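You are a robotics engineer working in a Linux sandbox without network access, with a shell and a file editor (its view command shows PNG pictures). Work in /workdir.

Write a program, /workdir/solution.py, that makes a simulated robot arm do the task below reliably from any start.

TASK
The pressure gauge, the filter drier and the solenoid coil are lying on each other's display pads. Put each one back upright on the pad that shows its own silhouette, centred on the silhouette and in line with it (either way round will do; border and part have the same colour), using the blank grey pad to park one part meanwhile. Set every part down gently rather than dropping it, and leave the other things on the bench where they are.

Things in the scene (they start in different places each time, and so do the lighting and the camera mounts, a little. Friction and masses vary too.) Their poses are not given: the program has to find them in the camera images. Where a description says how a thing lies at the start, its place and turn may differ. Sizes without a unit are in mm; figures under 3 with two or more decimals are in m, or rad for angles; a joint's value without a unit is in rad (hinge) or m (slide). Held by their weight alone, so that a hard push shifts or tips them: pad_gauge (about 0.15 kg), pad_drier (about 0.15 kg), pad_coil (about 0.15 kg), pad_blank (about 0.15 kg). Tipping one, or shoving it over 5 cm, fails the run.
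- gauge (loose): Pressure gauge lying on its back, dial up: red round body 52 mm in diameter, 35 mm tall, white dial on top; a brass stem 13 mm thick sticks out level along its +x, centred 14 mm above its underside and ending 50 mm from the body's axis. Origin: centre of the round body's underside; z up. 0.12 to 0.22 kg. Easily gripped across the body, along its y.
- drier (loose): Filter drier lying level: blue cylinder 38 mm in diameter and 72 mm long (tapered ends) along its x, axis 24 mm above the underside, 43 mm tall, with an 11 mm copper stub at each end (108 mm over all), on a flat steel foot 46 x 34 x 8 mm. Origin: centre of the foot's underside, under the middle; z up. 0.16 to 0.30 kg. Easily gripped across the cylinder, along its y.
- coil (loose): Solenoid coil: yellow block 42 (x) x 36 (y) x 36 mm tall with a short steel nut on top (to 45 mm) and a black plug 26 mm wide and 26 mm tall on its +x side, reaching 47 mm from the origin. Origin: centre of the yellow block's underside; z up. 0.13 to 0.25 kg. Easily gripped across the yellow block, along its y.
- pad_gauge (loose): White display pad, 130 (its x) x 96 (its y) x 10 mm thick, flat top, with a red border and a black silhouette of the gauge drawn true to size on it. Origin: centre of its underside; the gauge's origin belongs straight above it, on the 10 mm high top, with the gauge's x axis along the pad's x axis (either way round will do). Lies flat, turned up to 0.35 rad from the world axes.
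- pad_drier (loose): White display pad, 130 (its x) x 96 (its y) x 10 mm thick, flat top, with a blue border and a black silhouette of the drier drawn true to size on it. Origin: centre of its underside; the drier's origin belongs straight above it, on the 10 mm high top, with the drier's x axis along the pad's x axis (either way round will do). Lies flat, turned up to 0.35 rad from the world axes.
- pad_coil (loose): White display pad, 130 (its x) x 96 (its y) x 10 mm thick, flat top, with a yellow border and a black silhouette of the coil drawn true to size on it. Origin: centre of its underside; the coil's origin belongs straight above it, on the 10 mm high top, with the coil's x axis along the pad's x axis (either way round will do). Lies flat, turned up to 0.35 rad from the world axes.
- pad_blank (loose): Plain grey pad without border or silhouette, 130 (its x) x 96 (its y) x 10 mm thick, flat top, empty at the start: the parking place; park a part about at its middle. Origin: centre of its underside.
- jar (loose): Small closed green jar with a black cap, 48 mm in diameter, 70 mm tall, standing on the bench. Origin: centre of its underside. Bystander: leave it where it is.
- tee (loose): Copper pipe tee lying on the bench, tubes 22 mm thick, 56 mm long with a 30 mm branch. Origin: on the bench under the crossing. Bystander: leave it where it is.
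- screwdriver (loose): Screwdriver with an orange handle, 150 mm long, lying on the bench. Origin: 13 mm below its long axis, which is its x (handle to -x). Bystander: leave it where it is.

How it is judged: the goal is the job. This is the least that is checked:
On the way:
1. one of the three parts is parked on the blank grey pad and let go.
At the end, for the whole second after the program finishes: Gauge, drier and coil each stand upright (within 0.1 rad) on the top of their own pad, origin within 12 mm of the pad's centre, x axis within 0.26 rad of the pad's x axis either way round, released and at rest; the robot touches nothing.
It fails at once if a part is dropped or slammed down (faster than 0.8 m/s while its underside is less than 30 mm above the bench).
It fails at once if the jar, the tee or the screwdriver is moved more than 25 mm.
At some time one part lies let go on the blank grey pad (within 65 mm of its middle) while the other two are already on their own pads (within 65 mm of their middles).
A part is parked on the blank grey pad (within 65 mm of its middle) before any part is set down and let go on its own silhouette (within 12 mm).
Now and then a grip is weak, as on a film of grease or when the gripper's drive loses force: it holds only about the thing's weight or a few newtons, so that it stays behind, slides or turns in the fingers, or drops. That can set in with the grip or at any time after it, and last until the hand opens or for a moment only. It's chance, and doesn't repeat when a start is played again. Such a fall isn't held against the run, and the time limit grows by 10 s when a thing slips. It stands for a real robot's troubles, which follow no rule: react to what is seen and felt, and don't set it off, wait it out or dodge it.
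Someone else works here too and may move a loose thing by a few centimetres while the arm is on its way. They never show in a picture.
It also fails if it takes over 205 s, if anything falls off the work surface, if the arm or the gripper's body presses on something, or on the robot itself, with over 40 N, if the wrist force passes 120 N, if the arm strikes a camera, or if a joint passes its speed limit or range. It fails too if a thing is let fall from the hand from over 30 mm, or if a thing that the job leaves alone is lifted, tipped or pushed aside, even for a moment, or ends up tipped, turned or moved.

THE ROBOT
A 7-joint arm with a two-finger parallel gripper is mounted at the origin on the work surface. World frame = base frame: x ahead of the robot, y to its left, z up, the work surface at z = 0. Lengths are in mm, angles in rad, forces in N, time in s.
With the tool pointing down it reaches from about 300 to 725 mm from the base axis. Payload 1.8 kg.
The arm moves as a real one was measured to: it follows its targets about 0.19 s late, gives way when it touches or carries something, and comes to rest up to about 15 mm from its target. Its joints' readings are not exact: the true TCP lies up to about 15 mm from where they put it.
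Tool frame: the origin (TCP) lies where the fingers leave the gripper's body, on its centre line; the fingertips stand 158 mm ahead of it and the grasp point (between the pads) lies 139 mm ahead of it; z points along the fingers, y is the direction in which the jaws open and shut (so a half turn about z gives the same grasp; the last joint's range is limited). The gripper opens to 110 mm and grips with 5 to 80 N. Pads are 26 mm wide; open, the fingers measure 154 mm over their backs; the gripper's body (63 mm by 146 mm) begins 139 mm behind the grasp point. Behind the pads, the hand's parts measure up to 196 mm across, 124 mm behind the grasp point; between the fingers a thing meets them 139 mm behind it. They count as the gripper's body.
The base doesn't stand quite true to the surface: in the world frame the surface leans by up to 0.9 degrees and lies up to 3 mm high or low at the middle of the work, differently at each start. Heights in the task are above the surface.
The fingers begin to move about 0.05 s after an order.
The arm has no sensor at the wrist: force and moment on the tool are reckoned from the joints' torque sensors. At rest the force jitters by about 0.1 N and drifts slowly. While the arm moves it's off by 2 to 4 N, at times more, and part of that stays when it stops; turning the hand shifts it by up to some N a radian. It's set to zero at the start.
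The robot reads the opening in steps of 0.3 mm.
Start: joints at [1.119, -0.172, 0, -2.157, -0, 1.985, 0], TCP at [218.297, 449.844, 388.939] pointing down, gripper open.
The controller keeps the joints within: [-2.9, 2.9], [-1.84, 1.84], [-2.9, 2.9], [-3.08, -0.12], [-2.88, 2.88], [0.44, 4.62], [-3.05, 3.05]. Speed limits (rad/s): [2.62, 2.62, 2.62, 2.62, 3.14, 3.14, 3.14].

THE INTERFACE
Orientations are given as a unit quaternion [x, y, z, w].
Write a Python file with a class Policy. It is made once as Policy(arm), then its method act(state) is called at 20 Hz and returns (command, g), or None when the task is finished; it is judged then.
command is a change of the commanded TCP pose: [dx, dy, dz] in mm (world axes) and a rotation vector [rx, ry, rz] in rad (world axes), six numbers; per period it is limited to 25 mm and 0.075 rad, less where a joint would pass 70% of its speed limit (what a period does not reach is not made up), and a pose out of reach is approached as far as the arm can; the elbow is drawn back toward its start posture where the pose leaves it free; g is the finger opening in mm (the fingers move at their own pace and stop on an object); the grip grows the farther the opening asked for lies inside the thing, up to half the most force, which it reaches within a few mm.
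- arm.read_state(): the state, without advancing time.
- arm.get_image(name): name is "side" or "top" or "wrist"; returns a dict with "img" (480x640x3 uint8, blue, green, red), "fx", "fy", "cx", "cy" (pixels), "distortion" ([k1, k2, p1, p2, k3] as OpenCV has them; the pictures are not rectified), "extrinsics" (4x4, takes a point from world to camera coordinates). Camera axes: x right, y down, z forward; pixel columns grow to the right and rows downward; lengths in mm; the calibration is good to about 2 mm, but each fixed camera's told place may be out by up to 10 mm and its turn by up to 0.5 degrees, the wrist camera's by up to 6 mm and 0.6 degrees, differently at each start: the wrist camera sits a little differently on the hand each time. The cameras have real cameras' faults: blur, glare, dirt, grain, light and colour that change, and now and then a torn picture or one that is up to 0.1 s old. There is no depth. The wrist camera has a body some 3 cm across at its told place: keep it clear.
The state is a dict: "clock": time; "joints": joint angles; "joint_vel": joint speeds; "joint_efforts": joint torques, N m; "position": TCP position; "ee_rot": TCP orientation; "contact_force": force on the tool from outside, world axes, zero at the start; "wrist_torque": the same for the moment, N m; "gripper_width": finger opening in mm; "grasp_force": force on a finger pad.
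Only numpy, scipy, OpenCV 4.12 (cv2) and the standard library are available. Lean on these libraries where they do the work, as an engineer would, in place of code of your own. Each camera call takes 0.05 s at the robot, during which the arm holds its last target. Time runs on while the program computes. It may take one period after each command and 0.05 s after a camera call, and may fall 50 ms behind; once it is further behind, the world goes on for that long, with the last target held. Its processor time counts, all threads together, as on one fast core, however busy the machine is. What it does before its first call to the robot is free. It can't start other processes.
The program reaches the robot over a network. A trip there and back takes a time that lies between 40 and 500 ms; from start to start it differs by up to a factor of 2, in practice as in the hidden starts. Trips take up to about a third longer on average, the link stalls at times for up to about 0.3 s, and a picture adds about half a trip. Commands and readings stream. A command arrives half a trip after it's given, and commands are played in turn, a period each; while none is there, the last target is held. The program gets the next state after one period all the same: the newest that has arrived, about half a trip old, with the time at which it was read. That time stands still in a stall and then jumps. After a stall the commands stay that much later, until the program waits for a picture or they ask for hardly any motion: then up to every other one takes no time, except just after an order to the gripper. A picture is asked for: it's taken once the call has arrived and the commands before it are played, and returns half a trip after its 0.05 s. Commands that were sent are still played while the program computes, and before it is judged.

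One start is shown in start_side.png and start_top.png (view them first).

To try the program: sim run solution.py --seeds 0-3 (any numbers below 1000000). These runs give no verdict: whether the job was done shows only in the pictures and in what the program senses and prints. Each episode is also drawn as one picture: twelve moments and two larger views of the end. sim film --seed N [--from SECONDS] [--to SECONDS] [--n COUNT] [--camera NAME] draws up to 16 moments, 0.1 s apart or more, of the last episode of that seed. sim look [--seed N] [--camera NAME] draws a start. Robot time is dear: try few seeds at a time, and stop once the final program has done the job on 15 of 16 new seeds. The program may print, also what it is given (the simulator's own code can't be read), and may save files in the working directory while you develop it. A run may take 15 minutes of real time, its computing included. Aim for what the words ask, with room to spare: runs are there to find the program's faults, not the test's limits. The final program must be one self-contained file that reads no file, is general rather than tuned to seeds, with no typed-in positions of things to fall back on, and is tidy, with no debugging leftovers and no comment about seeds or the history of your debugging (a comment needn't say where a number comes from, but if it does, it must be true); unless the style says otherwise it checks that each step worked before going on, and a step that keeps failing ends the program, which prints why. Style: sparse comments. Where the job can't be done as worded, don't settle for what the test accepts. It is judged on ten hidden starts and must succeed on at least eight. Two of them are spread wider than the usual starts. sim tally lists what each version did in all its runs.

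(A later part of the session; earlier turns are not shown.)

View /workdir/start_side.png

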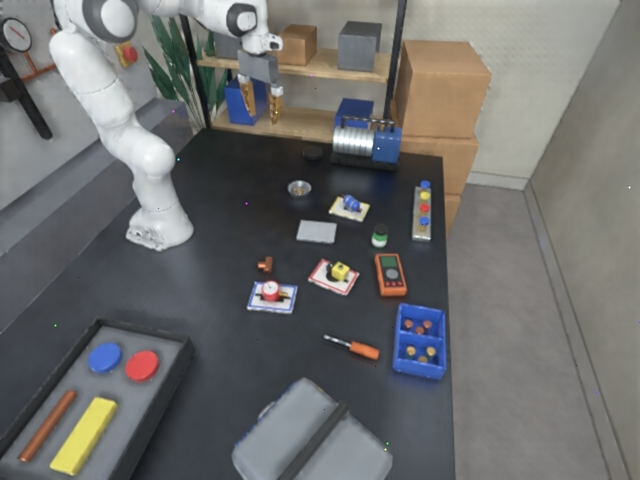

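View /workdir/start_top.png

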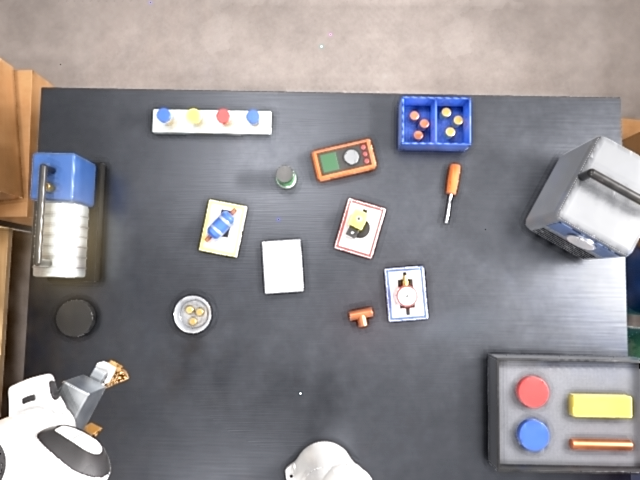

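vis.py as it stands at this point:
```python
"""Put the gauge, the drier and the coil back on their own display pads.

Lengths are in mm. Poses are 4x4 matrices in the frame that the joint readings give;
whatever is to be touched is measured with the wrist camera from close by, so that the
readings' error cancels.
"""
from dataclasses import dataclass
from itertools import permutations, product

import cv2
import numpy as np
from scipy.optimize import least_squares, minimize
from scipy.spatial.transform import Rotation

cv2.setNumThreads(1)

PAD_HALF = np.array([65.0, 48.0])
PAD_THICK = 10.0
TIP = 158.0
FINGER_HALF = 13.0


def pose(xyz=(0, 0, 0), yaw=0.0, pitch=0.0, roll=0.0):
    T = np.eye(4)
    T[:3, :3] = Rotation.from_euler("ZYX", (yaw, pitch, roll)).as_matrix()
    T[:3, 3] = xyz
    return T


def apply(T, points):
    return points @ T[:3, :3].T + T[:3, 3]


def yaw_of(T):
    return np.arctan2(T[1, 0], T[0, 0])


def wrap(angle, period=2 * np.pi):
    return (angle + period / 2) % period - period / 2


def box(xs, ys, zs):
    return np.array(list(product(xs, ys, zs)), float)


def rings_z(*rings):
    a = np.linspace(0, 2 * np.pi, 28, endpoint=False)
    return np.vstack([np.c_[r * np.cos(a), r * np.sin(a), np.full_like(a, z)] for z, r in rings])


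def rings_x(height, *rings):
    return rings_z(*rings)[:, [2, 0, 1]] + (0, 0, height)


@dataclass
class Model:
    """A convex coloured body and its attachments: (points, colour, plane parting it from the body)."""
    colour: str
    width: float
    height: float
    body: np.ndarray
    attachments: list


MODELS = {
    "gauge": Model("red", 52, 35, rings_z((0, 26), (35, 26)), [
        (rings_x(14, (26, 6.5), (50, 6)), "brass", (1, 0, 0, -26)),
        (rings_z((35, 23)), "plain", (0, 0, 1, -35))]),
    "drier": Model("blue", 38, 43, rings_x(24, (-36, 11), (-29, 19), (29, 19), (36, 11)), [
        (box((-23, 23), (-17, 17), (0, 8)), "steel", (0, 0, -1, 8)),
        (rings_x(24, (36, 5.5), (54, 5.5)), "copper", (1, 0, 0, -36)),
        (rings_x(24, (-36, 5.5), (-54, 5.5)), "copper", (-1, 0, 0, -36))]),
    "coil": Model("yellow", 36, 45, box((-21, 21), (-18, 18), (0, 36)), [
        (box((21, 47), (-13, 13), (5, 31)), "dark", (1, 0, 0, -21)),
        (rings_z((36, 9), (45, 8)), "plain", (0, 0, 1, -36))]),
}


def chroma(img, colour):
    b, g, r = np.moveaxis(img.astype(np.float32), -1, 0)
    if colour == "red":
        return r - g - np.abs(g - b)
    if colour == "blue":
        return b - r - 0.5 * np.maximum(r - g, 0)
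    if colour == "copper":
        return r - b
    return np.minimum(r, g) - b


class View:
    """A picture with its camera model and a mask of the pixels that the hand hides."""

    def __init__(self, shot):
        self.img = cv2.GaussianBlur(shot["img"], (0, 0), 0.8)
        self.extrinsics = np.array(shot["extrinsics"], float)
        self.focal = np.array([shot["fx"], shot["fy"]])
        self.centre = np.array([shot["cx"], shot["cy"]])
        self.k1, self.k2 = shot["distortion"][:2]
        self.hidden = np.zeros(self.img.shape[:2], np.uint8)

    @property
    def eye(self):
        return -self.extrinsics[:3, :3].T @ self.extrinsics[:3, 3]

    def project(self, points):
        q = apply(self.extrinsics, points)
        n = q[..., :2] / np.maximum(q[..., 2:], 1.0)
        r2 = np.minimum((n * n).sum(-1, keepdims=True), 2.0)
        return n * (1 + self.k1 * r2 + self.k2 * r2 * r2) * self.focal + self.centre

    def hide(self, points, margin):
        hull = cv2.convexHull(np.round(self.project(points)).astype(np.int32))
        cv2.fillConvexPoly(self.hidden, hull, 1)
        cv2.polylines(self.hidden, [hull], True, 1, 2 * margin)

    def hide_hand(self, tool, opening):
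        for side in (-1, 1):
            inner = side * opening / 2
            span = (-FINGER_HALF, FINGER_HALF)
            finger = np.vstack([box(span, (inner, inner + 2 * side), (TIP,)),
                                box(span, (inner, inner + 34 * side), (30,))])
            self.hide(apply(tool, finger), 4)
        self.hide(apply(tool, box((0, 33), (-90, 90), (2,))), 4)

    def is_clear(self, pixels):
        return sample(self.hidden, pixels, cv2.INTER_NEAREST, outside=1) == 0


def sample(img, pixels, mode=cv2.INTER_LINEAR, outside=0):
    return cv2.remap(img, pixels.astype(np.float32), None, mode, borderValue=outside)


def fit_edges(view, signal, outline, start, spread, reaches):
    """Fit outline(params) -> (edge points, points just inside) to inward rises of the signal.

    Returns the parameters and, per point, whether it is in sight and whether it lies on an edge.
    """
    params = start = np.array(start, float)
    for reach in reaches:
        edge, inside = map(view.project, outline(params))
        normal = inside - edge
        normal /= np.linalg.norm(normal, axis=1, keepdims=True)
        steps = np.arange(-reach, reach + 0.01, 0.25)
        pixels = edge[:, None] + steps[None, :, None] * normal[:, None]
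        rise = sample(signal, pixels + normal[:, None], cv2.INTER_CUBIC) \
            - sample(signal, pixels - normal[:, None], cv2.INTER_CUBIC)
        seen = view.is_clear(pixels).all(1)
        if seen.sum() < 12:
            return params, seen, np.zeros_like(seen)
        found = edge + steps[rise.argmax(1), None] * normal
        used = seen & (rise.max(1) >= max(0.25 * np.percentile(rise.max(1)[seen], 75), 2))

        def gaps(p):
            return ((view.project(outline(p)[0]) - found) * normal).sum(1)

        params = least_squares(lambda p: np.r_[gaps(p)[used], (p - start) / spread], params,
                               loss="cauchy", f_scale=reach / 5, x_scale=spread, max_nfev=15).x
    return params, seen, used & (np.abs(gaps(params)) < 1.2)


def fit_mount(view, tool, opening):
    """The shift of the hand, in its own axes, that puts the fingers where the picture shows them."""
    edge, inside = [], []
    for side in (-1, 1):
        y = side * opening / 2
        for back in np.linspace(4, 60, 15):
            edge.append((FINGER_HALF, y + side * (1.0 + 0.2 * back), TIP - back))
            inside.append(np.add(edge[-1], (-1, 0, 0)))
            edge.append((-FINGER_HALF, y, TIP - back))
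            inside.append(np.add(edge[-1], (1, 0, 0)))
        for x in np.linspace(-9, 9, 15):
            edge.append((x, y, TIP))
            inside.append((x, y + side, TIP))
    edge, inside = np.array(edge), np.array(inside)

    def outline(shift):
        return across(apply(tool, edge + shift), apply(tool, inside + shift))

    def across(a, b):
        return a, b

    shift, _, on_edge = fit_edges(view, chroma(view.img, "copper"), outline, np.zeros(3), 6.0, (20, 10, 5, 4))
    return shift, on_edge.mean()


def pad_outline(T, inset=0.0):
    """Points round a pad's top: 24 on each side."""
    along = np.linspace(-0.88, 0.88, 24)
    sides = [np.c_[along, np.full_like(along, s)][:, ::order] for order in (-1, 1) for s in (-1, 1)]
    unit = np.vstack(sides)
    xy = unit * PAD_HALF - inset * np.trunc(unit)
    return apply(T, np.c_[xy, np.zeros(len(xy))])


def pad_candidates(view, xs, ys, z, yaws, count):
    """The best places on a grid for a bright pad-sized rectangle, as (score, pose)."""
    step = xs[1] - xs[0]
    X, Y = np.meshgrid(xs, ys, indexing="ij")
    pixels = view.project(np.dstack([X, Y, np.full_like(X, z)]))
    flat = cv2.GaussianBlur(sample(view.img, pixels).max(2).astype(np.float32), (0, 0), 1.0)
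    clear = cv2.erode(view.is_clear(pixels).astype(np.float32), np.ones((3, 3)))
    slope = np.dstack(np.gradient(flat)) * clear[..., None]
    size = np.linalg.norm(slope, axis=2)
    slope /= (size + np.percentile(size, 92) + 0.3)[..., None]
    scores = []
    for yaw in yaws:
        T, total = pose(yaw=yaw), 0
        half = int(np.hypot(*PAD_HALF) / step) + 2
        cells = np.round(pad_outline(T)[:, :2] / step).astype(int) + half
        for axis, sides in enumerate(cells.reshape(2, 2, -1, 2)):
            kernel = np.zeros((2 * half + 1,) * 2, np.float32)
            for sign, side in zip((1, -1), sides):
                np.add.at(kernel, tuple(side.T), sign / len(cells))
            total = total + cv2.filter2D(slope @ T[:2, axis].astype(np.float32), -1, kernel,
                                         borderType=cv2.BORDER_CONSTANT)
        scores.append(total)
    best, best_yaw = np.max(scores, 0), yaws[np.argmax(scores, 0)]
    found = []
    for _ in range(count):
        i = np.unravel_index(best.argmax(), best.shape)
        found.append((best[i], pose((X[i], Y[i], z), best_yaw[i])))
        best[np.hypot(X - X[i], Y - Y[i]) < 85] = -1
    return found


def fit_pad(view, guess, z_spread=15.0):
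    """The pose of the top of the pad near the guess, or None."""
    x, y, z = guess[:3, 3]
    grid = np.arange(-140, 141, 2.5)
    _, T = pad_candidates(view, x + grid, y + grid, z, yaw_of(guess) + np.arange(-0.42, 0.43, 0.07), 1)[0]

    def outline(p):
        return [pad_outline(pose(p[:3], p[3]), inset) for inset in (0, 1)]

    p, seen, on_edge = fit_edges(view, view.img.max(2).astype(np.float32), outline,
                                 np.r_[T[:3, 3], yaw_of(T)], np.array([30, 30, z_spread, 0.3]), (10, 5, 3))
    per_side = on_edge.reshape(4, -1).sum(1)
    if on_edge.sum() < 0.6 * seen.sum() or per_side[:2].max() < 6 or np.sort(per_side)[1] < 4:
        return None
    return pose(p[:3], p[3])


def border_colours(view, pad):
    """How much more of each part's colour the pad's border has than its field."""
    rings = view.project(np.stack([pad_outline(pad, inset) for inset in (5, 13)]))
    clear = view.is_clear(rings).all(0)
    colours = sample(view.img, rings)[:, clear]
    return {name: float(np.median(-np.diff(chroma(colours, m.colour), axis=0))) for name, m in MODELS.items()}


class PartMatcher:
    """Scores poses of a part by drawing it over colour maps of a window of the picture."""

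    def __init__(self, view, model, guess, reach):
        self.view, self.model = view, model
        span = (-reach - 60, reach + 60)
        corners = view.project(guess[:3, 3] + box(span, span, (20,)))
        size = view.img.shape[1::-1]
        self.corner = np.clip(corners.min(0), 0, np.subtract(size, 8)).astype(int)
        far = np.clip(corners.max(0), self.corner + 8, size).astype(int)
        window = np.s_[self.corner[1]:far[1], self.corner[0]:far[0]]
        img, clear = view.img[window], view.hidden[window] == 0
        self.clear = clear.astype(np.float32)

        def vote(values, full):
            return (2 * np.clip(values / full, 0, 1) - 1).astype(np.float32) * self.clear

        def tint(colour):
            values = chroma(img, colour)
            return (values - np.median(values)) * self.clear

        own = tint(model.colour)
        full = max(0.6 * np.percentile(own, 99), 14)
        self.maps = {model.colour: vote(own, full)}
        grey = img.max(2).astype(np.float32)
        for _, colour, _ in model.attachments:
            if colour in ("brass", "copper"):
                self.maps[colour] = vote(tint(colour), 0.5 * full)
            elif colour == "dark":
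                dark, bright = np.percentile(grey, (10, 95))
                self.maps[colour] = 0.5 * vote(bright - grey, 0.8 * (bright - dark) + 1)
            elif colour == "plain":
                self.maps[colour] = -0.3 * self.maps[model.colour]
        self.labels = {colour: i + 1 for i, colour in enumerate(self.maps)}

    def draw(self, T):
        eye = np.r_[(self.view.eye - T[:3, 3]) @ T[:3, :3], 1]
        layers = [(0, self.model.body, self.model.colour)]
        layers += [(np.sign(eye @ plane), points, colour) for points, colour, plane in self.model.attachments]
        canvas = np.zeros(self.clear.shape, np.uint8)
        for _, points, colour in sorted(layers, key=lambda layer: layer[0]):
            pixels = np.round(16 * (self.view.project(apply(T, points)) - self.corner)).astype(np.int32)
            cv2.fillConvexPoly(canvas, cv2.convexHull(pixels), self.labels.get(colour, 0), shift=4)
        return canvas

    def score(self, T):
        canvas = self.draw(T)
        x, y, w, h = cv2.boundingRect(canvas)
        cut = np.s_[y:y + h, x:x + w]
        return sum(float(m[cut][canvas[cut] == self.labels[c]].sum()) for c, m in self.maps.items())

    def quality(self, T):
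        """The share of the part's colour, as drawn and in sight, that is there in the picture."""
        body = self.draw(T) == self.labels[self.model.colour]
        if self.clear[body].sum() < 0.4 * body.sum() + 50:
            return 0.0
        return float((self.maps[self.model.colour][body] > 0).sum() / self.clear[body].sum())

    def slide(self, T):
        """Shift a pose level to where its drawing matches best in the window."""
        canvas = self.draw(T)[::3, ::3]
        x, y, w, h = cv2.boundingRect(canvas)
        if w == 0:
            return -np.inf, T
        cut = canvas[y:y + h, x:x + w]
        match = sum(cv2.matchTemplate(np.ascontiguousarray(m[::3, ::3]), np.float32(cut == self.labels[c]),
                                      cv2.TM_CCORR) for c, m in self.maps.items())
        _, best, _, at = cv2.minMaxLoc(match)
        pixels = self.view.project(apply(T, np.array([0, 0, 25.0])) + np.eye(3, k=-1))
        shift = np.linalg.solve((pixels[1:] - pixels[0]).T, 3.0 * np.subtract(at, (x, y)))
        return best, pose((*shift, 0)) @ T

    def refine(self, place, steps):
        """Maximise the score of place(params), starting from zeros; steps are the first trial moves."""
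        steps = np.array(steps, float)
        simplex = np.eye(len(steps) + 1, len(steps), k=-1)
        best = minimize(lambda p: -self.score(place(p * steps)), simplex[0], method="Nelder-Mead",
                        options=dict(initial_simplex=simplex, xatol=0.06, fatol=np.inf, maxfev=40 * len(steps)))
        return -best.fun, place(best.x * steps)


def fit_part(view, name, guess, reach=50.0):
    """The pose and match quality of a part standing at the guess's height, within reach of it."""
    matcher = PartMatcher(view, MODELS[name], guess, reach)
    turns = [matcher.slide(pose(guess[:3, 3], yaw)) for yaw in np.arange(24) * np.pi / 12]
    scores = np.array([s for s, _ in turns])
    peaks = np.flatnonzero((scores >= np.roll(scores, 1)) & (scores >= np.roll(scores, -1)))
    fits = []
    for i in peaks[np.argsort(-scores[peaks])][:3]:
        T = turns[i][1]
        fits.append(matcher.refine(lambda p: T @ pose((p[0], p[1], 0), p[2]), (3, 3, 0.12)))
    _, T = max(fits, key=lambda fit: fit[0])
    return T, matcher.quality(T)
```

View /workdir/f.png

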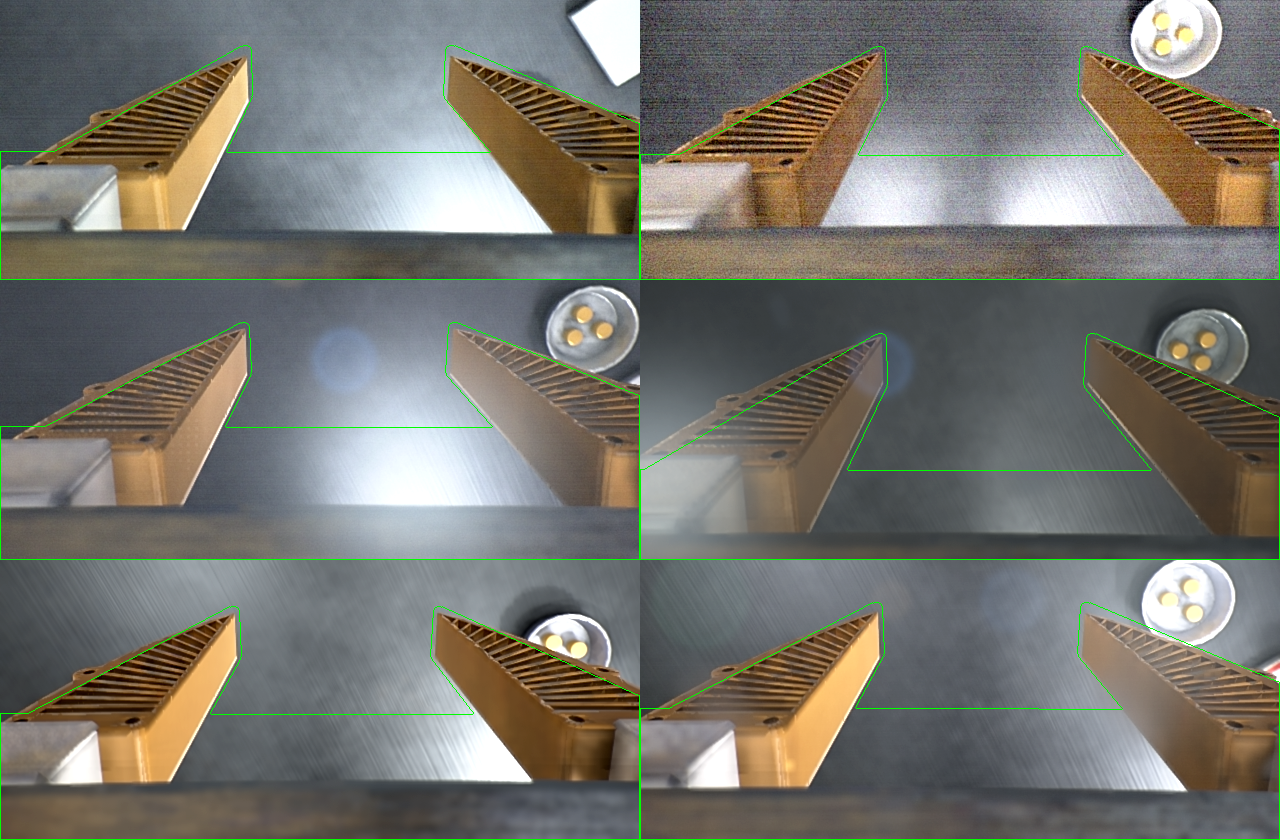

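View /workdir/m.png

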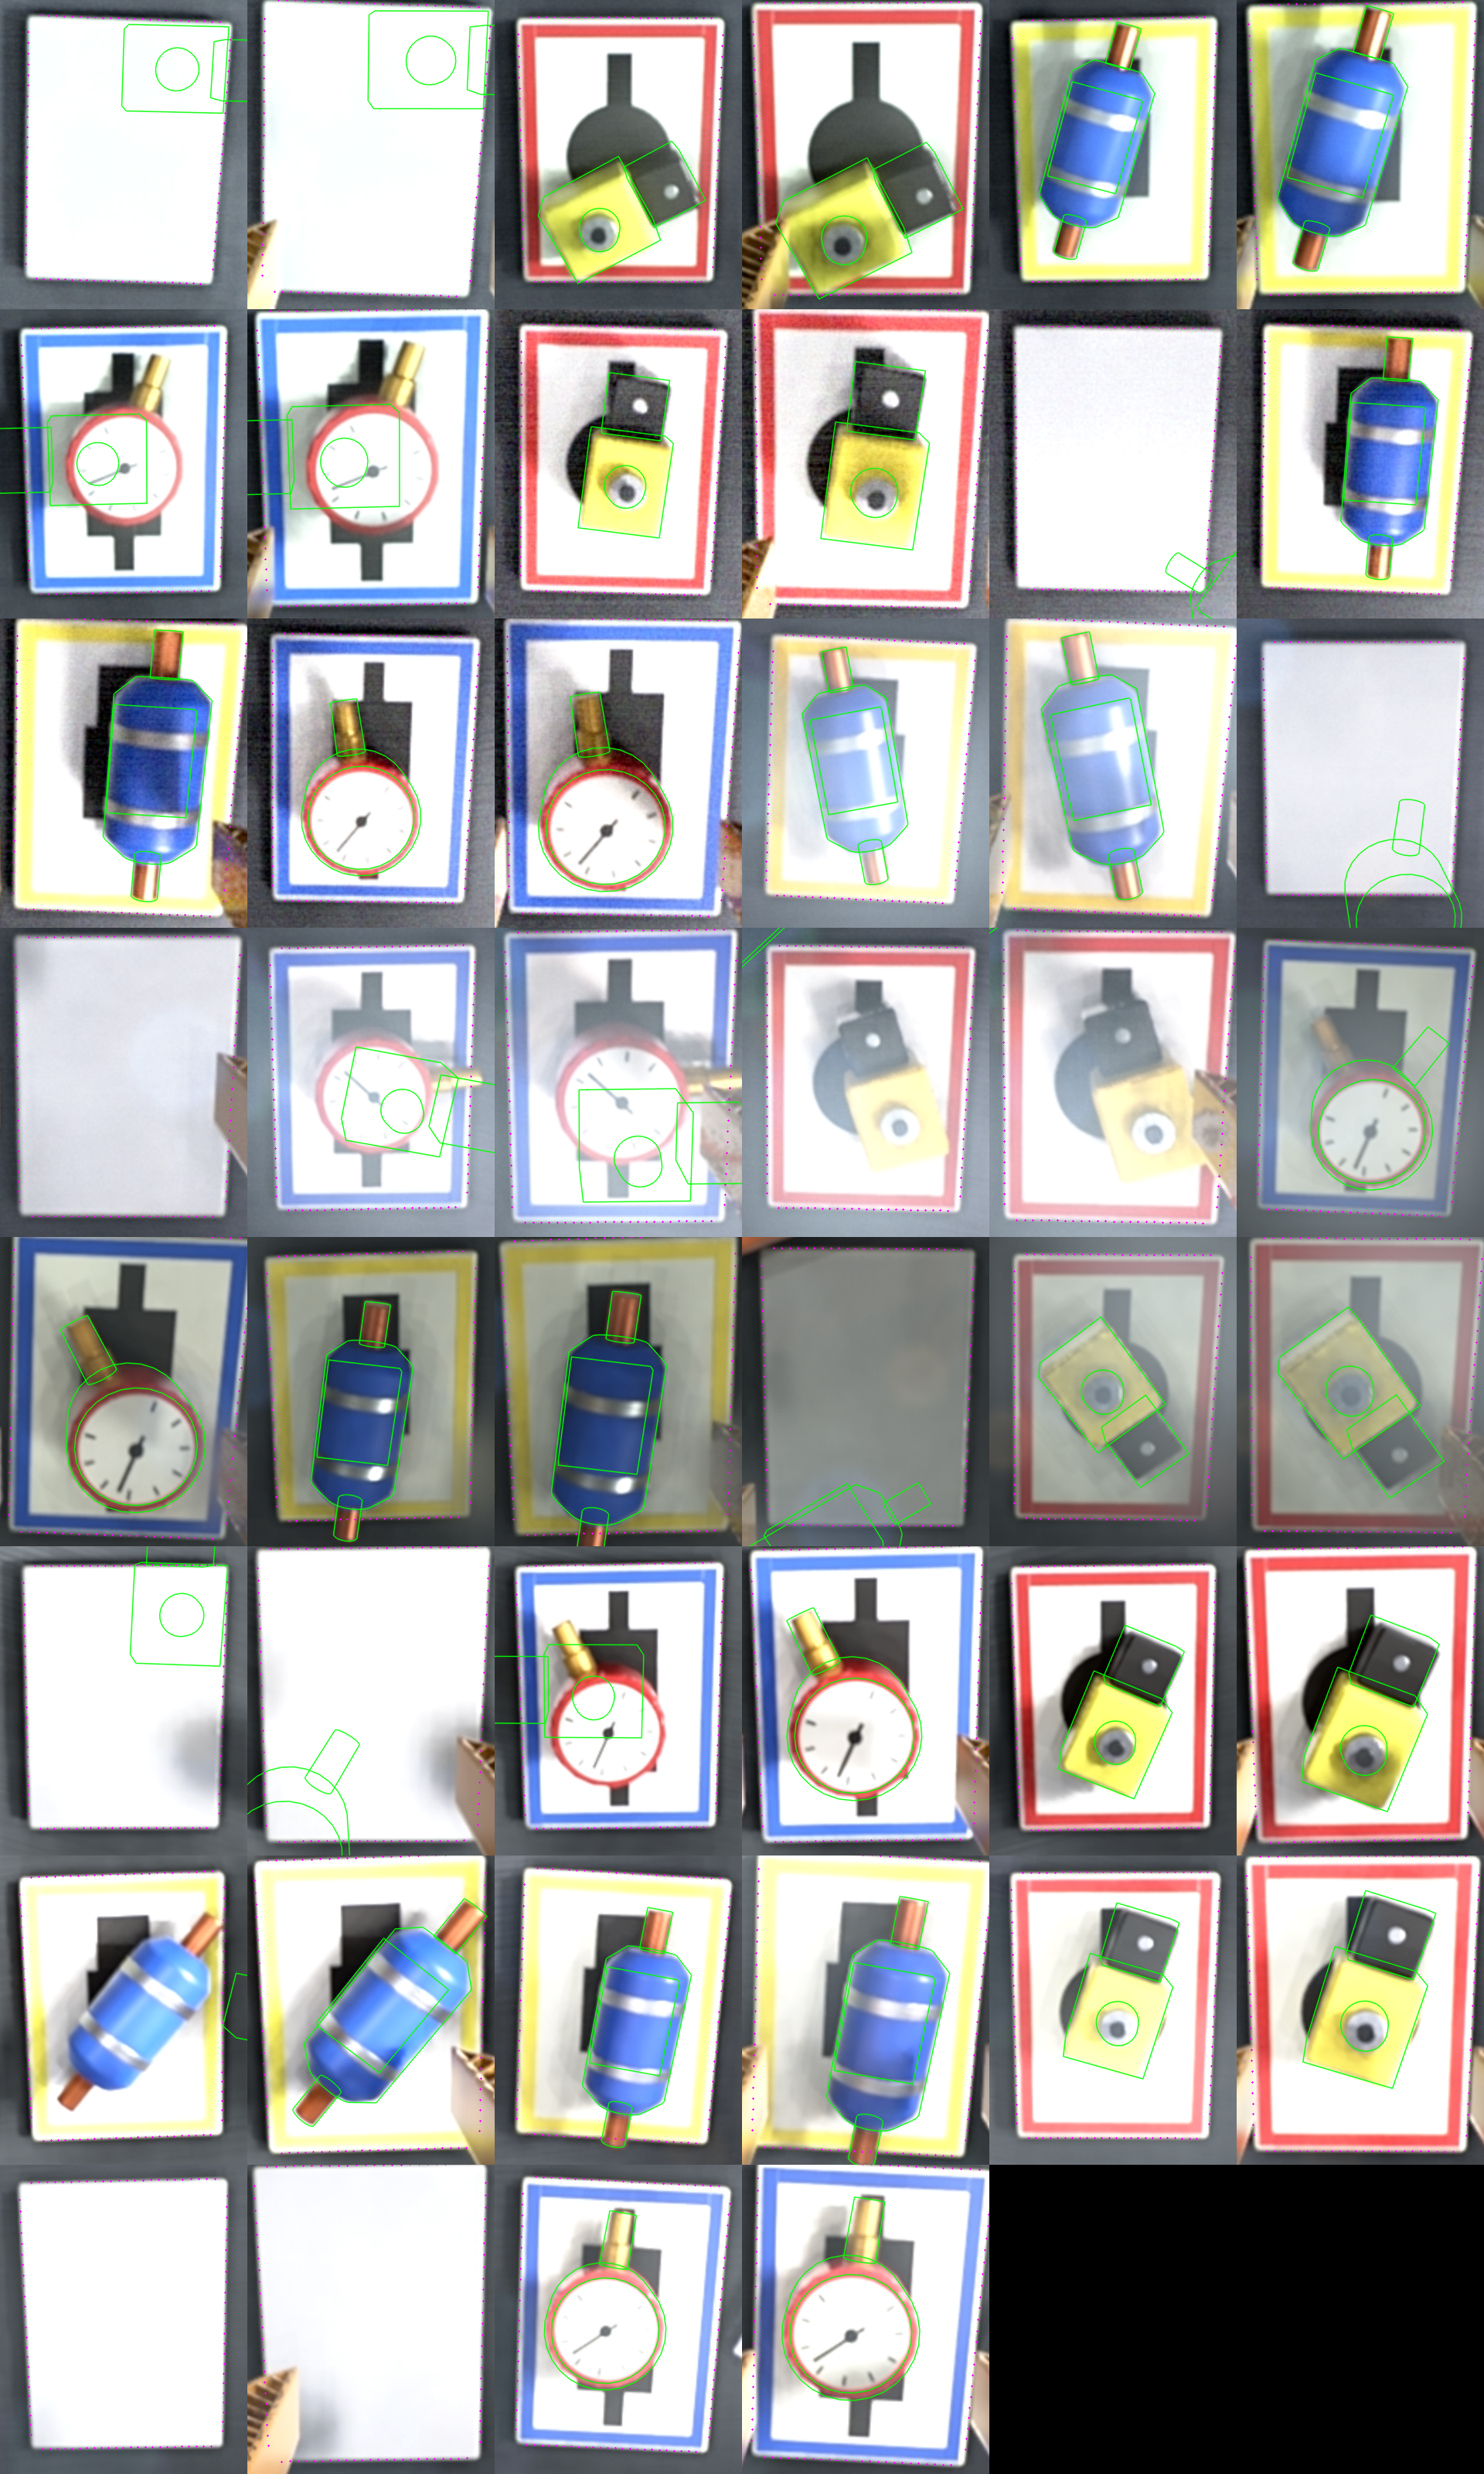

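```bash
cd /workdir; for s in $(seq 31 54); do f=$(sim look --seed $s --camera wrist | awk '{print $2}'); cp $f d/wrist_$s.png; done
python3 -c "
import cv2,numpy as np,pickle
log,sh=pickle.load(open('d/probe.pkl','rb'))
w=[s[1]['img'] for s in sh if s[0]=='wrist']
a=cv2.imread('d/wrist_8.png')
cv2.imwrite('m.png',np.vstack([cv2.resize(i[230:440],None,fx=3,fy=3,interpolation=2) for i in (a,w[0],w[7])]))"
```

View /workdir/m.png

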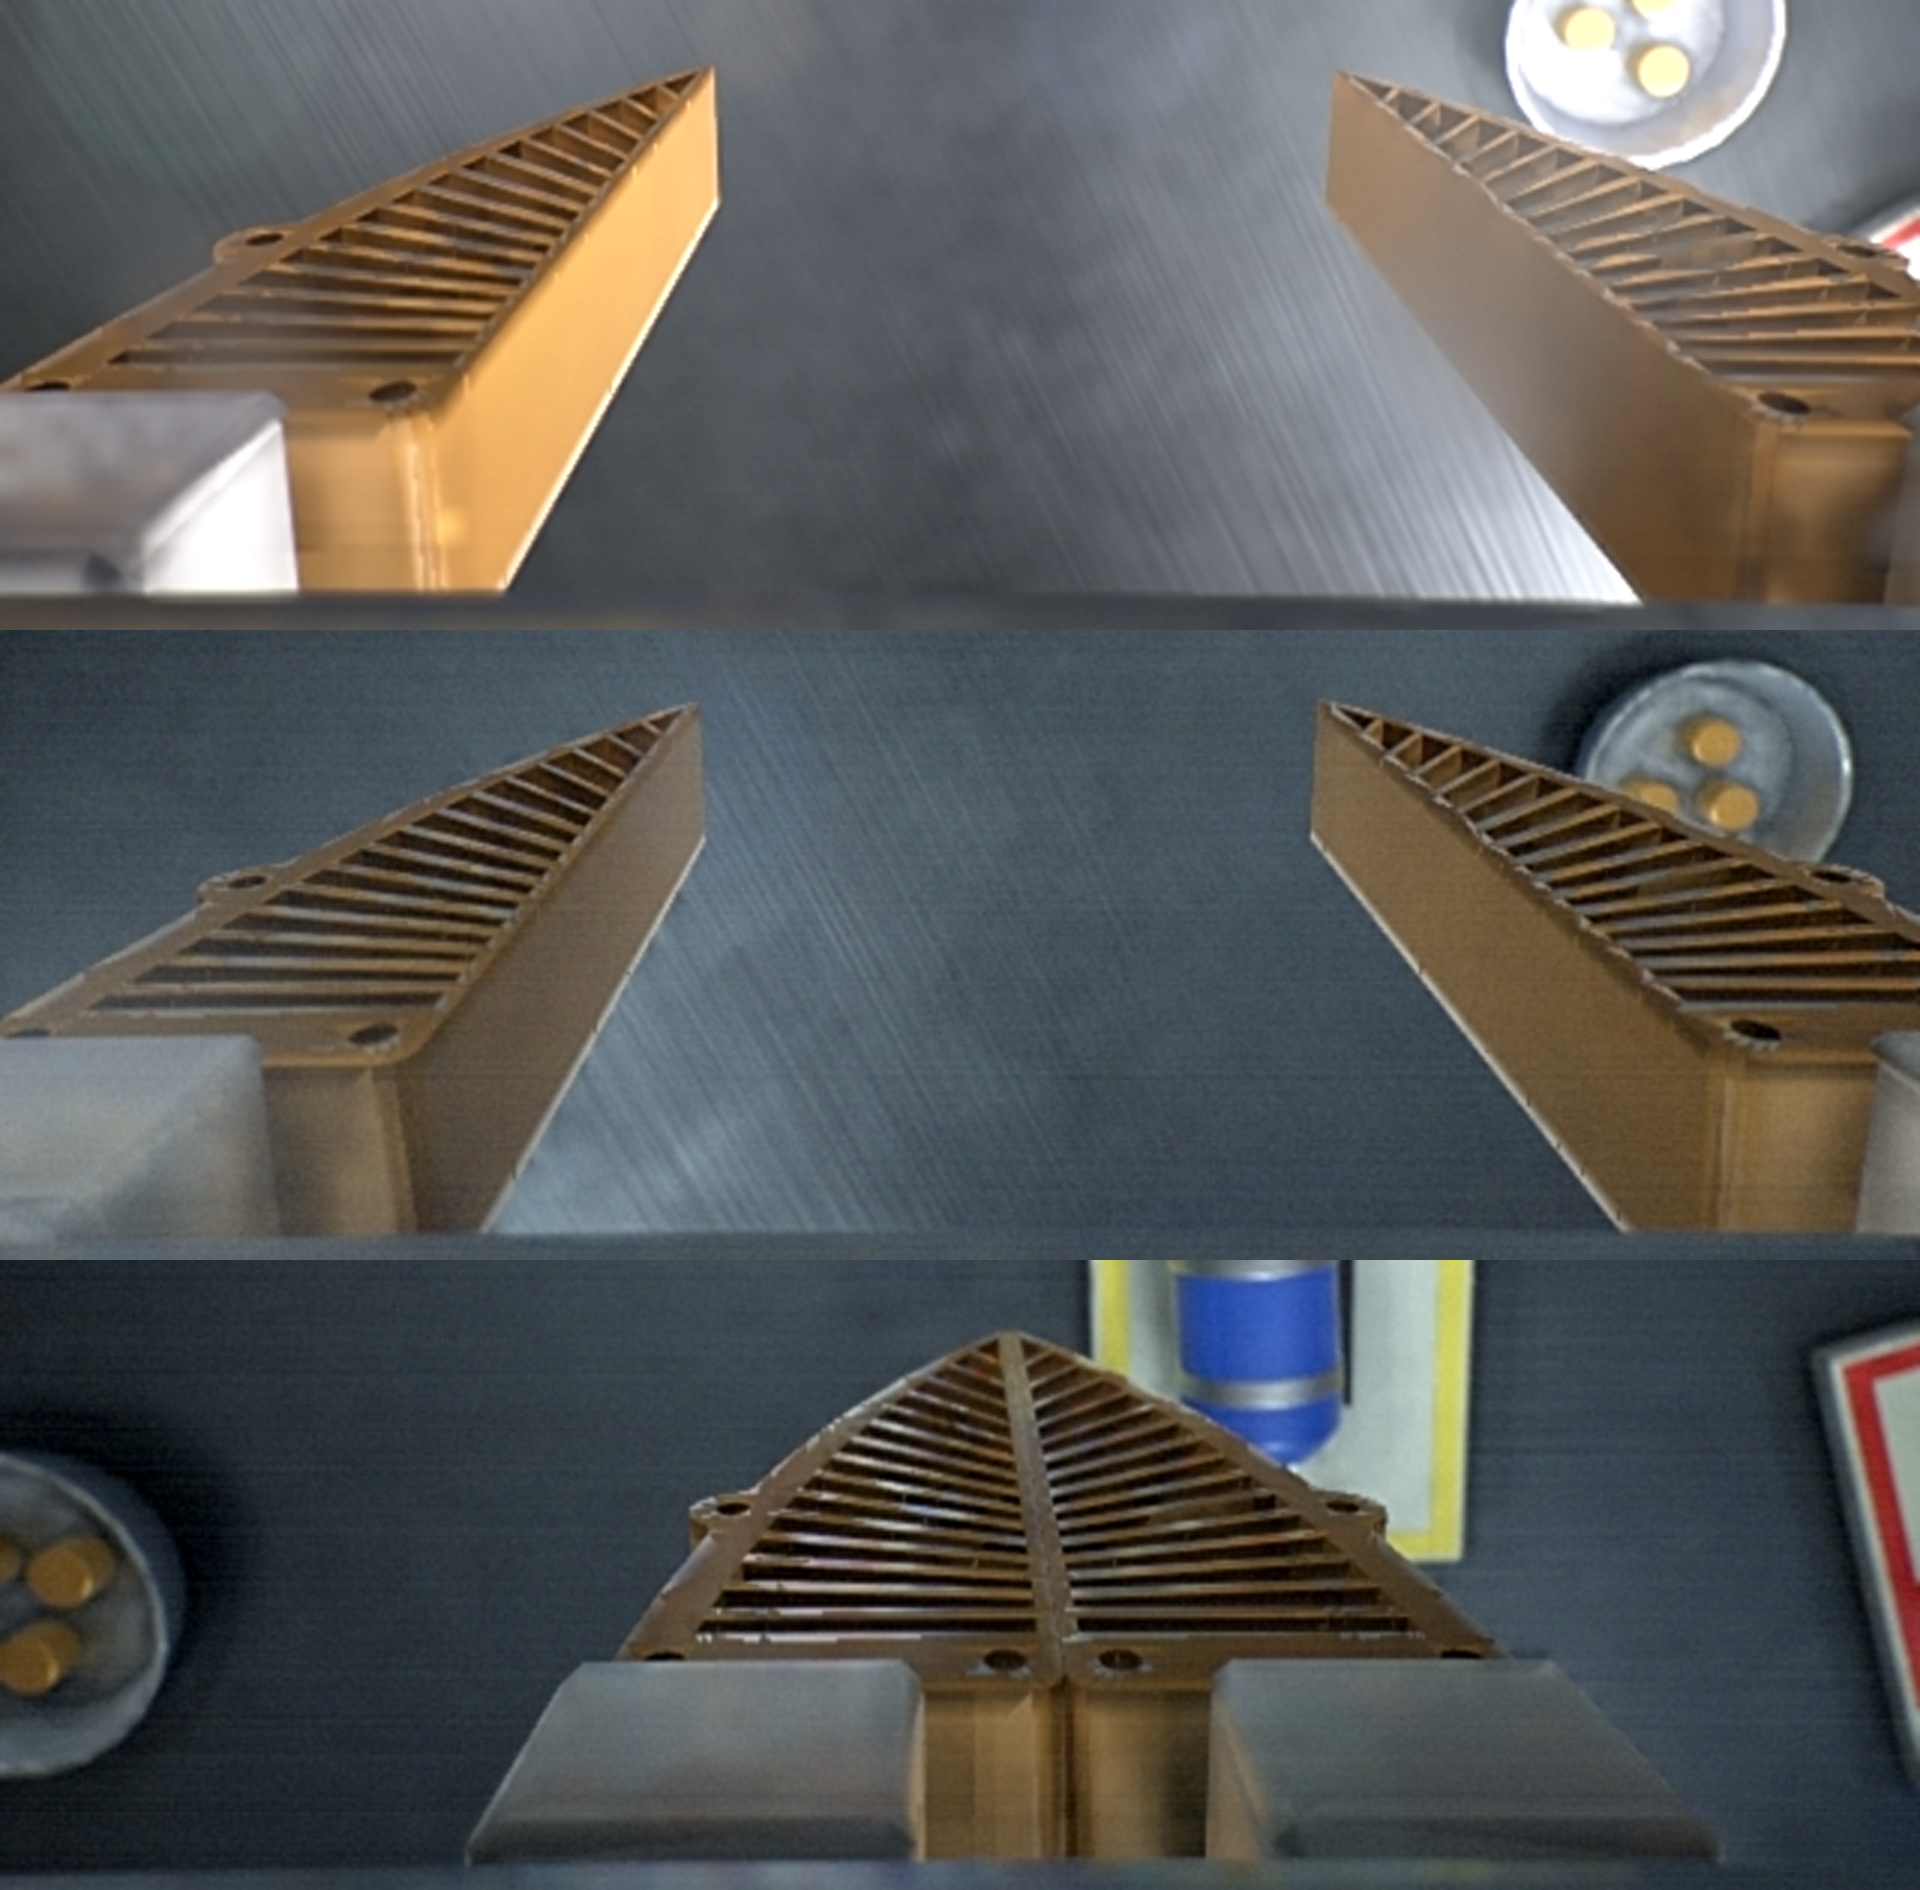

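```bash
cd /workdir; python3 - <<'E'
s=open('vis.py').read()
s=s.replace("FINGER_HALF = 13.0\n","FINGER_HALF = 12.7\nFINGER_TAPER = 0.37\n")
a=s.index("    edge, inside = [], []"); b=s.index("def pad_outline")
s=s[:a]+'''    lines = []
    for side in (-1, 1):
        y = side * opening / 2
        lines += [((FINGER_HALF, y + side * (1.5 + FINGER_TAPER * back), TIP - back), (-1, -0.5 * side, 0))
                  for back in np.linspace(5, 55, 15)]
        lines += [((-FINGER_HALF, y, TIP - back), (0.7, side, 0)) for back in np.linspace(5, 55, 15)]
        lines += [((x, y, TIP), (0, side, 0)) for x in np.linspace(-8, 8, 15)]
    edge, inward = np.moveaxis(np.array(lines), 1, 0)

    def outline(shift):
        return apply(tool, edge + shift), apply(tool, edge + inward + shift)

    shift, _, on_edge = fit_edges(view, chroma(view.img, "copper"), outline, np.zeros(3), 6.0, (20, 10, 5, 4))
    return shift, on_edge.mean()


'''+s[b:]
s=s.replace("inner + 34 * side), (30,))","inner + 54 * side), (30,))").replace("box((0, 33), (-90, 90), (2,))","box((-30, 24), (-90, 90), (0,))")
s=s.replace('''    return np.minimum(r, g) - b
''','''    if colour == "brass":
        return np.minimum(r - b, 2 * (g - b))
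    return np.minimum(r, g) - b
''')
s=s.replace("(values - np.median(values))","(values - max(np.median(values), 0))")
s=s.replace("vote(tint(colour), 0.5 * full)","vote(tint(colour), max(0.4 * full, 10))")
a=s.index("    def quality"); b=s.index("    def slide")
s=s[:a]+'''    def quality(self, T):
        """How much more of the part's colour there is where it is drawn than just round it, up to 1."""
        canvas = self.draw(T)
        body = canvas == self.labels[self.model.colour]
        near, far = (cv2.dilate(canvas, np.ones((k, k))) > 0 for k in (5, 17))
        if self.clear[body].sum() < 0.4 * body.sum() + 50:
            return 0.0
        coloured = self.maps[self.model.colour] > 0
        inside, outside = (coloured[area].sum() / (self.clear[area].sum() + 1) for area in (body, far & ~near))
        return float(inside - outside)

'''+s[b:]
open('vis.py','w').write(s)
E
cat > t_m.py <<'E'
import vis; from vis import *
import pickle,glob
np.set_printoptions(precision=2,suppress=True,linewidth=160)
log,sh=pickle.load(open('d/probe.pkl','rb'))
st=log[0][0]; tool=np.eye(4); tool[:3,:3]=Rotation.from_quat(st['ee_rot']).as_matrix(); tool[:3,3]=st['position']
for tp in (.33,.37,.41,.45):
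  vis.FINGER_TAPER=tp
  r=np.array([np.r_[fit_mount(View({**sh[2][1],'img':cv2.imread(f)}),tool,110.4)] for f in sorted(glob.glob('d/wrist_*'))])
  print(tp,r.mean(0),r.std(0),r.min(0),r.max(0))
E
python3 t_m.py; python3 t_vis.py
```

```text
0.33 [0.02 0.68 1.52 0.67] [3.02 2.16 2.84 0.07] [-5.26 -3.46 -4.17  0.44] [5.84 5.88 5.91 0.78]
0.37 [-0.06  0.63  1.45  0.72] [2.95 2.17 2.8  0.07] [-5.18 -3.44 -4.26  0.58] [5.47 5.81 5.86 0.87]
0.41 [-0.34  0.52  1.73  0.8 ] [2.91 2.18 2.97 0.09] [-4.97 -3.43 -4.3   0.63] [4.98 5.76 6.31 0.98]
0.45 [-0.67  0.51  1.89  0.85] [2.95 2.13 2.86 0.09] [-5.67 -3.4  -4.22  0.63] [4.63 5.42 5.96 0.99]
d/p2_490_302.pkl [0.66, 0.61, 0.57, 0.37, 0.27, 0.25] 1.1974127292633057
 mount [-4.45  3.22  3.07] 0.7
   [-5.44  2.62  9.68] 0.69 pad [511.19 301.76   8.35] 0.192 [0. 0. 0.] [0. 0. 0.] gauge [-13.4   43.81] 2.57 0.25 0.08
   [-3.84  1.67 -3.7 ] 0.53 pad [510.5  302.3    7.97] 0.193 [0. 0. 0.] [0. 0. 0.] gauge [-65.69  34.96] 2.42 0.25 0.08
   [-4.66  3.26  3.06] 0.66 pad [553.36 101.86  10.8 ] -0.339 [ 135.5  -201.25    0.  ] [0.   0.   0.94] coil [-26.65   9.99] -1.4 0.25 0.07
   [-4.72  3.04  2.3 ] 0.56 pad [553.01 102.64  10.41] -0.335 [ 139.  -207.5    0.5] [0.14 0.   0.95] coil [-26.9   10.39] -1.41 0.25 0.09
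   [-5.24  3.14  3.13] 0.77 pad [469.92 -46.04  10.25] -0.001 [-107. -113.  113.] [0.12 0.78 0.33] drier [9.51 9.72] 2.86 0.29 0.08
   [-14.58   6.34  56.22] 0.5 pad [469.71 -44.99   9.89] -0.001 [-109. -117.  117.] [0.14 0.77 0.  ] drier [9.57 9.93] 2.86 0.27 0.08
   [-5.04  3.14  2.46] 0.63 pad [ 561.55 -224.32   13.59] -0.267 [-153.5  155.  -155. ] [0.87 0.   0.  ] gauge [3.86 2.22] -0.64 0.27 0.09
   [-8.43  1.66 20.32] 0.51 pad [ 561.45 -223.51   12.66] -0.269 [-153.   155.5 -155.5] [0.88 0.   0.  ] gauge [4.05 2.07] -0.64 0.27 0.09
d/p2_595_365.pkl [0.74, 0.71, 0.71, 0.69, 0.28, 0.23] 1.1679317951202393
 mount [-2.8   0.38  3.33] 0.7333333333333333
   [-2.94  0.44  3.96] 0.74 pad [618.18 368.88  12.8 ] 0.057 [ 133.   -201.75   -2.  ] [0.22 0.   0.92] coil [-4.75 -1.97] -0.06 0.25 0.07
   [-2.09 -0.45 -0.97] 0.61 pad [617.28 368.82  11.96] 0.057 [ 133.5 -203.    -2. ] [0.22 0.18 0.89] coil [-4.77 -1.89] -0.05 0.26 0.1
   [-2.98  0.42  3.85] 0.88 pad [620.45  71.39  10.56] 0.179 [0. 0. 0.] [0. 0. 0.] gauge [-4.88 53.71] 2.4 0.25 0.09
   [-2.92  0.65  4.21] 0.72 pad [620.03  71.87  10.77] 0.175 [0. 0. 0.] [0. 0. 0.] gauge [-89.49 -96.18] -2.72 0.25 0.09
   [-3.25  0.47  3.62] 0.74 pad [ 538.41 -149.2    13.05] 0.09 [-102.5 -106.   105. ] [0.13 0.75 0.31] drier [  6.52 -10.09] -3.08 0.25 0.07
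   [-3.61  0.64  8.63] 0.76 pad [ 538.04 -148.56   13.  ] 0.091 [ -94.5 -112.   108.5] [0.13 0.74 0.34] drier [  6.42 -10.44] -3.08 0.25 0.07
   [-3.19  0.52  4.42] 0.81 pad [ 598.26 -306.2    16.16] -0.282 [-140.   140.  -139.5] [0.8 0.  0. ] gauge [-14.77   6.21] -0.11 0.25 0.07
   [-4.72  2.09 11.08] 0.52 pad [ 597.62 -305.97   15.05] -0.284 [-137.  140. -137.] [0.8 0.  0. ] gauge [-14.53   6.69] -0.11 0.26 0.08
d/p2_612_322.pkl [0.68, 0.65, 0.65, 0.53, 0.35, 0.34] 1.0735712051391602
 mount [ 0.21  3.48 -0.83] 0.7333333333333333
   [-0.05  3.56 -1.14] 0.64 pad [611.17 318.04   9.49] -0.313 [-52.   -70.75  57.5 ] [0.09 0.72 0.  ] drier [7.1  6.45] 3.07 0.26 0.08
   [-8.05  3.61 48.26] 0.51 pad [610.47 318.54   9.5 ] -0.312 [-51.   -83.25  64.  ] [0.01 0.77 0.  ] drier [6.85 6.01] 3.07 0.26 0.08
   [-0.18  3.45 -1.02] 0.71 pad [412.91 150.88  10.09] 0.191 [0. 0. 0.] [0.   0.55 0.  ] drier [53.95 63.52] 2.81 0.25 0.07
   [-0.09  3.63 -0.12] 0.68 pad [412.14 151.55  10.09] 0.191 [0. 0. 0.] [0.   0.67 0.  ] drier [ 30.54 -97.74] -0.16 0.24 0.09
   [-0.24  3.51 -1.08] 0.7 pad [ 627.45 -157.66   14.12] 0.285 [-86.5  86.5 -86.5] [0.6 0.  0. ] gauge [1.65 2.1 ] -1.26 0.24 0.09
   [ 0.32  3.53 -0.72] 0.69 pad [ 626.85 -156.98   13.61] 0.284 [-85.5  85.5 -84.5] [0.57 0.   0.  ] gauge [1.08 1.93] -1.26 0.24 0.08
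   [-0.1   3.39 -1.05] 0.72 pad [ 436.8  -359.     16.39] 0.185 [ 63.  -90.5  -7. ] [0.22 0.53 0.88] coil [ -7.12 -10.9 ] 0.51 0.25 0.07
   [ 0.09  3.6  -1.39] 0.58 pad [ 436.59 -358.18   15.59] 0.185 [ 62. -96.  -7.] [0.21 0.41 0.89] coil [ -7.66 -11.66] 0.55 0.25 0.08
d/p2_632_287.pkl [0.71, 0.7, 0.66, 0.64, 0.34, 0.29] 1.076012134552002
 mount [-4.22  1.75 -3.37] 0.5888888888888889
   [-4.45  1.75 -3.62] 0.6 pad [640.8  277.95  16.1 ] 0.04 [-50.   62.  -60.5] [0.62 0.05 0.  ] gauge [-13.8   -2.41] 0.51 0.26 0.08
   [-7.78  5.47 12.06] 0.52 pad [640.28 278.37  16.17] 0.041 [ -79.   106.5 -105. ] [0.8  0.   0.16] gauge [-13.57  -2.4 ] 0.55 0.26 0.09
   [-4.48  1.73 -3.24] 0.61 pad [568.12 120.91  13.7 ] 0.15 [-50.  -86.5  72. ] [0.18 0.79 0.38] drier [-9.18  6.8 ] 3.14 0.25 0.07
   [-4.22  1.82 -0.84] 0.5 pad [567.77 121.62  13.91] 0.152 [-51.5 -88.5  73.5] [0.18 0.79 0.38] drier [-9.28  6.78] -0.0 0.25 0.08
   [-4.42  1.73 -3.44] 0.62 pad [682.64 -23.56  15.03] -0.34 [0. 0. 0.] [0.29 0.45 0.37] drier [-75.16  23.37] 1.98 0.25 0.07
   [-4.1   1.62 -2.9 ] 0.6 pad [682.04 -23.    14.5 ] -0.34 [ 0. -1.  1.] [0.28 0.   0.  ] gauge [90.99 51.77] -2.12 0.26 0.1
   [-4.65  1.56 -3.81] 0.66 pad [ 436.44 -242.47   11.66] -0.305 [ 49. -49.  -3.] [0.19 0.   0.91] coil [9.16 8.83] -2.81 0.25 0.08
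   [-3.42  1.79 -3.63] 0.51 pad [ 436.42 -241.68   11.41] -0.304 [ 53.5 -58.   -3. ] [0.21 0.   0.91] coil [9.16 8.6 ] -2.81 0.26 0.08
d/p2_672_195.pkl [0.73, 0.7, 0.7, 0.66, 0.3, 0.23] 1.0839629173278809
 mount [-3.52 -3.33  3.94] 0.8
   [-3.55 -3.26  4.6 ] 0.84 pad [683.25 187.54  14.97] 0.297 [0. 0. 0.] [0. 0. 0.] gauge [ -71.4  -115.15] 0.38 0.25 0.08
   [-3.52 -3.07  5.51] 0.69 pad [682.78 187.77  14.74] 0.299 [0. 0. 0.] [0. 0. 0.] gauge [-51.97 -71.22] -0.61 0.25 0.08
   [-3.43 -3.28  3.53] 0.79 pad [522.4  101.17  17.34] 0.235 [-147.    147.25 -146.5 ] [0.82 0.   0.  ] gauge [-6.26  6.82] 0.66 0.26 0.08
   [-9.75  2.09 28.55] 0.41 pad [521.85 101.66  16.88] 0.236 [-147.  149. -147.] [0.8 0.  0. ] gauge [-6.13  6.62] 0.66 0.25 0.08
   [-3.84 -3.21  4.28] 0.73 pad [ 574.8  -116.93   16.  ] -0.249 [ 151.5 -228.    -2. ] [0.22 0.   0.92] coil [-11.24   1.16] -0.63 0.25 0.06
   [-10.75  -1.58  48.94] 0.53 pad [ 574.47 -116.56   15.48] -0.249 [ 156. -235.   -2.] [0.2  0.   0.91] coil [-10.85   1.18] -0.63 0.25 0.08
   [-3.61 -2.85  5.51] 0.68 pad [ 631.48 -329.34   15.94] -0.118 [-61. -65.  65.] [0.03 0.76 0.7 ] drier [ 2.89 -4.2 ] 2.33 0.25 0.07
   [-2.43 -4.18 -2.6 ] 0.52 pad [ 631.3  -328.76   14.87] -0.118 [-70. -74.  74.] [0.03 0.76 0.  ] drier [ 2.76 -4.16] -0.81 0.25 0.08
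d/p2_672_227.pkl [0.75, 0.74, 0.7, 0.67, 0.29, 0.27] 1.1291747093200684
 mount [-1.65 -0.93 -0.58] 0.7111111111111111
   [-1.81 -0.36  0.65] 0.63 pad [678.83 226.01  14.55] -0.184 [-85.5 -88.   87. ] [0.05 0.74 0.24] drier [-4.01 -6.88] 2.83 0.25 0.06
   [-11.04  -3.35  47.37] 0.48 pad [678.27 226.5   13.26] -0.184 [-85. -94.  92.] [0.01 0.73 0.  ] drier [-4.43 -7.1 ] -0.32 0.25 0.08
   [-1.96 -0.8  -0.76] 0.67 pad [497.78 173.17  14.8 ] 0.19 [ 117.   -176.25   -4.  ] [0.22 0.   0.91] coil [ 2.5  -0.11] -0.09 0.24 0.07
   [-10.19   0.58  46.48] 0.5 pad [497.23 173.89  14.33] 0.19 [ 144. -217.   -2.] [0.2  0.   0.92] coil [2.47 0.3 ] -0.11 0.25 0.08
   [-1.81 -0.58  0.14] 0.71 pad [ 432.14 -167.14   12.59] -0.065 [0. 0. 0.] [0.65 0.   0.61] gauge [-33.94 102.85] -0.18 0.26 0.09
   [-1.85 -0.62  0.63] 0.66 pad [ 432.1  -166.19   12.01] -0.065 [0. 0. 0.] [0.44 0.   0.41] gauge [-33.2  100.86] -0.11 0.25 0.1
   [-1.69 -0.49  0.53] 0.67 pad [ 654.88 -191.92   15.52] -0.103 [-122.5  125.  -123.5] [0.81 0.   0.  ] gauge [1.42 7.79] -0.21 0.24 0.09
   [-3.05 -0.97  9.84] 0.67 pad [ 654.61 -191.14   14.75] -0.104 [-128.5  131.5 -129.5] [0.8 0.  0. ] gauge [1.6  7.85] -0.21 0.25 0.08
```

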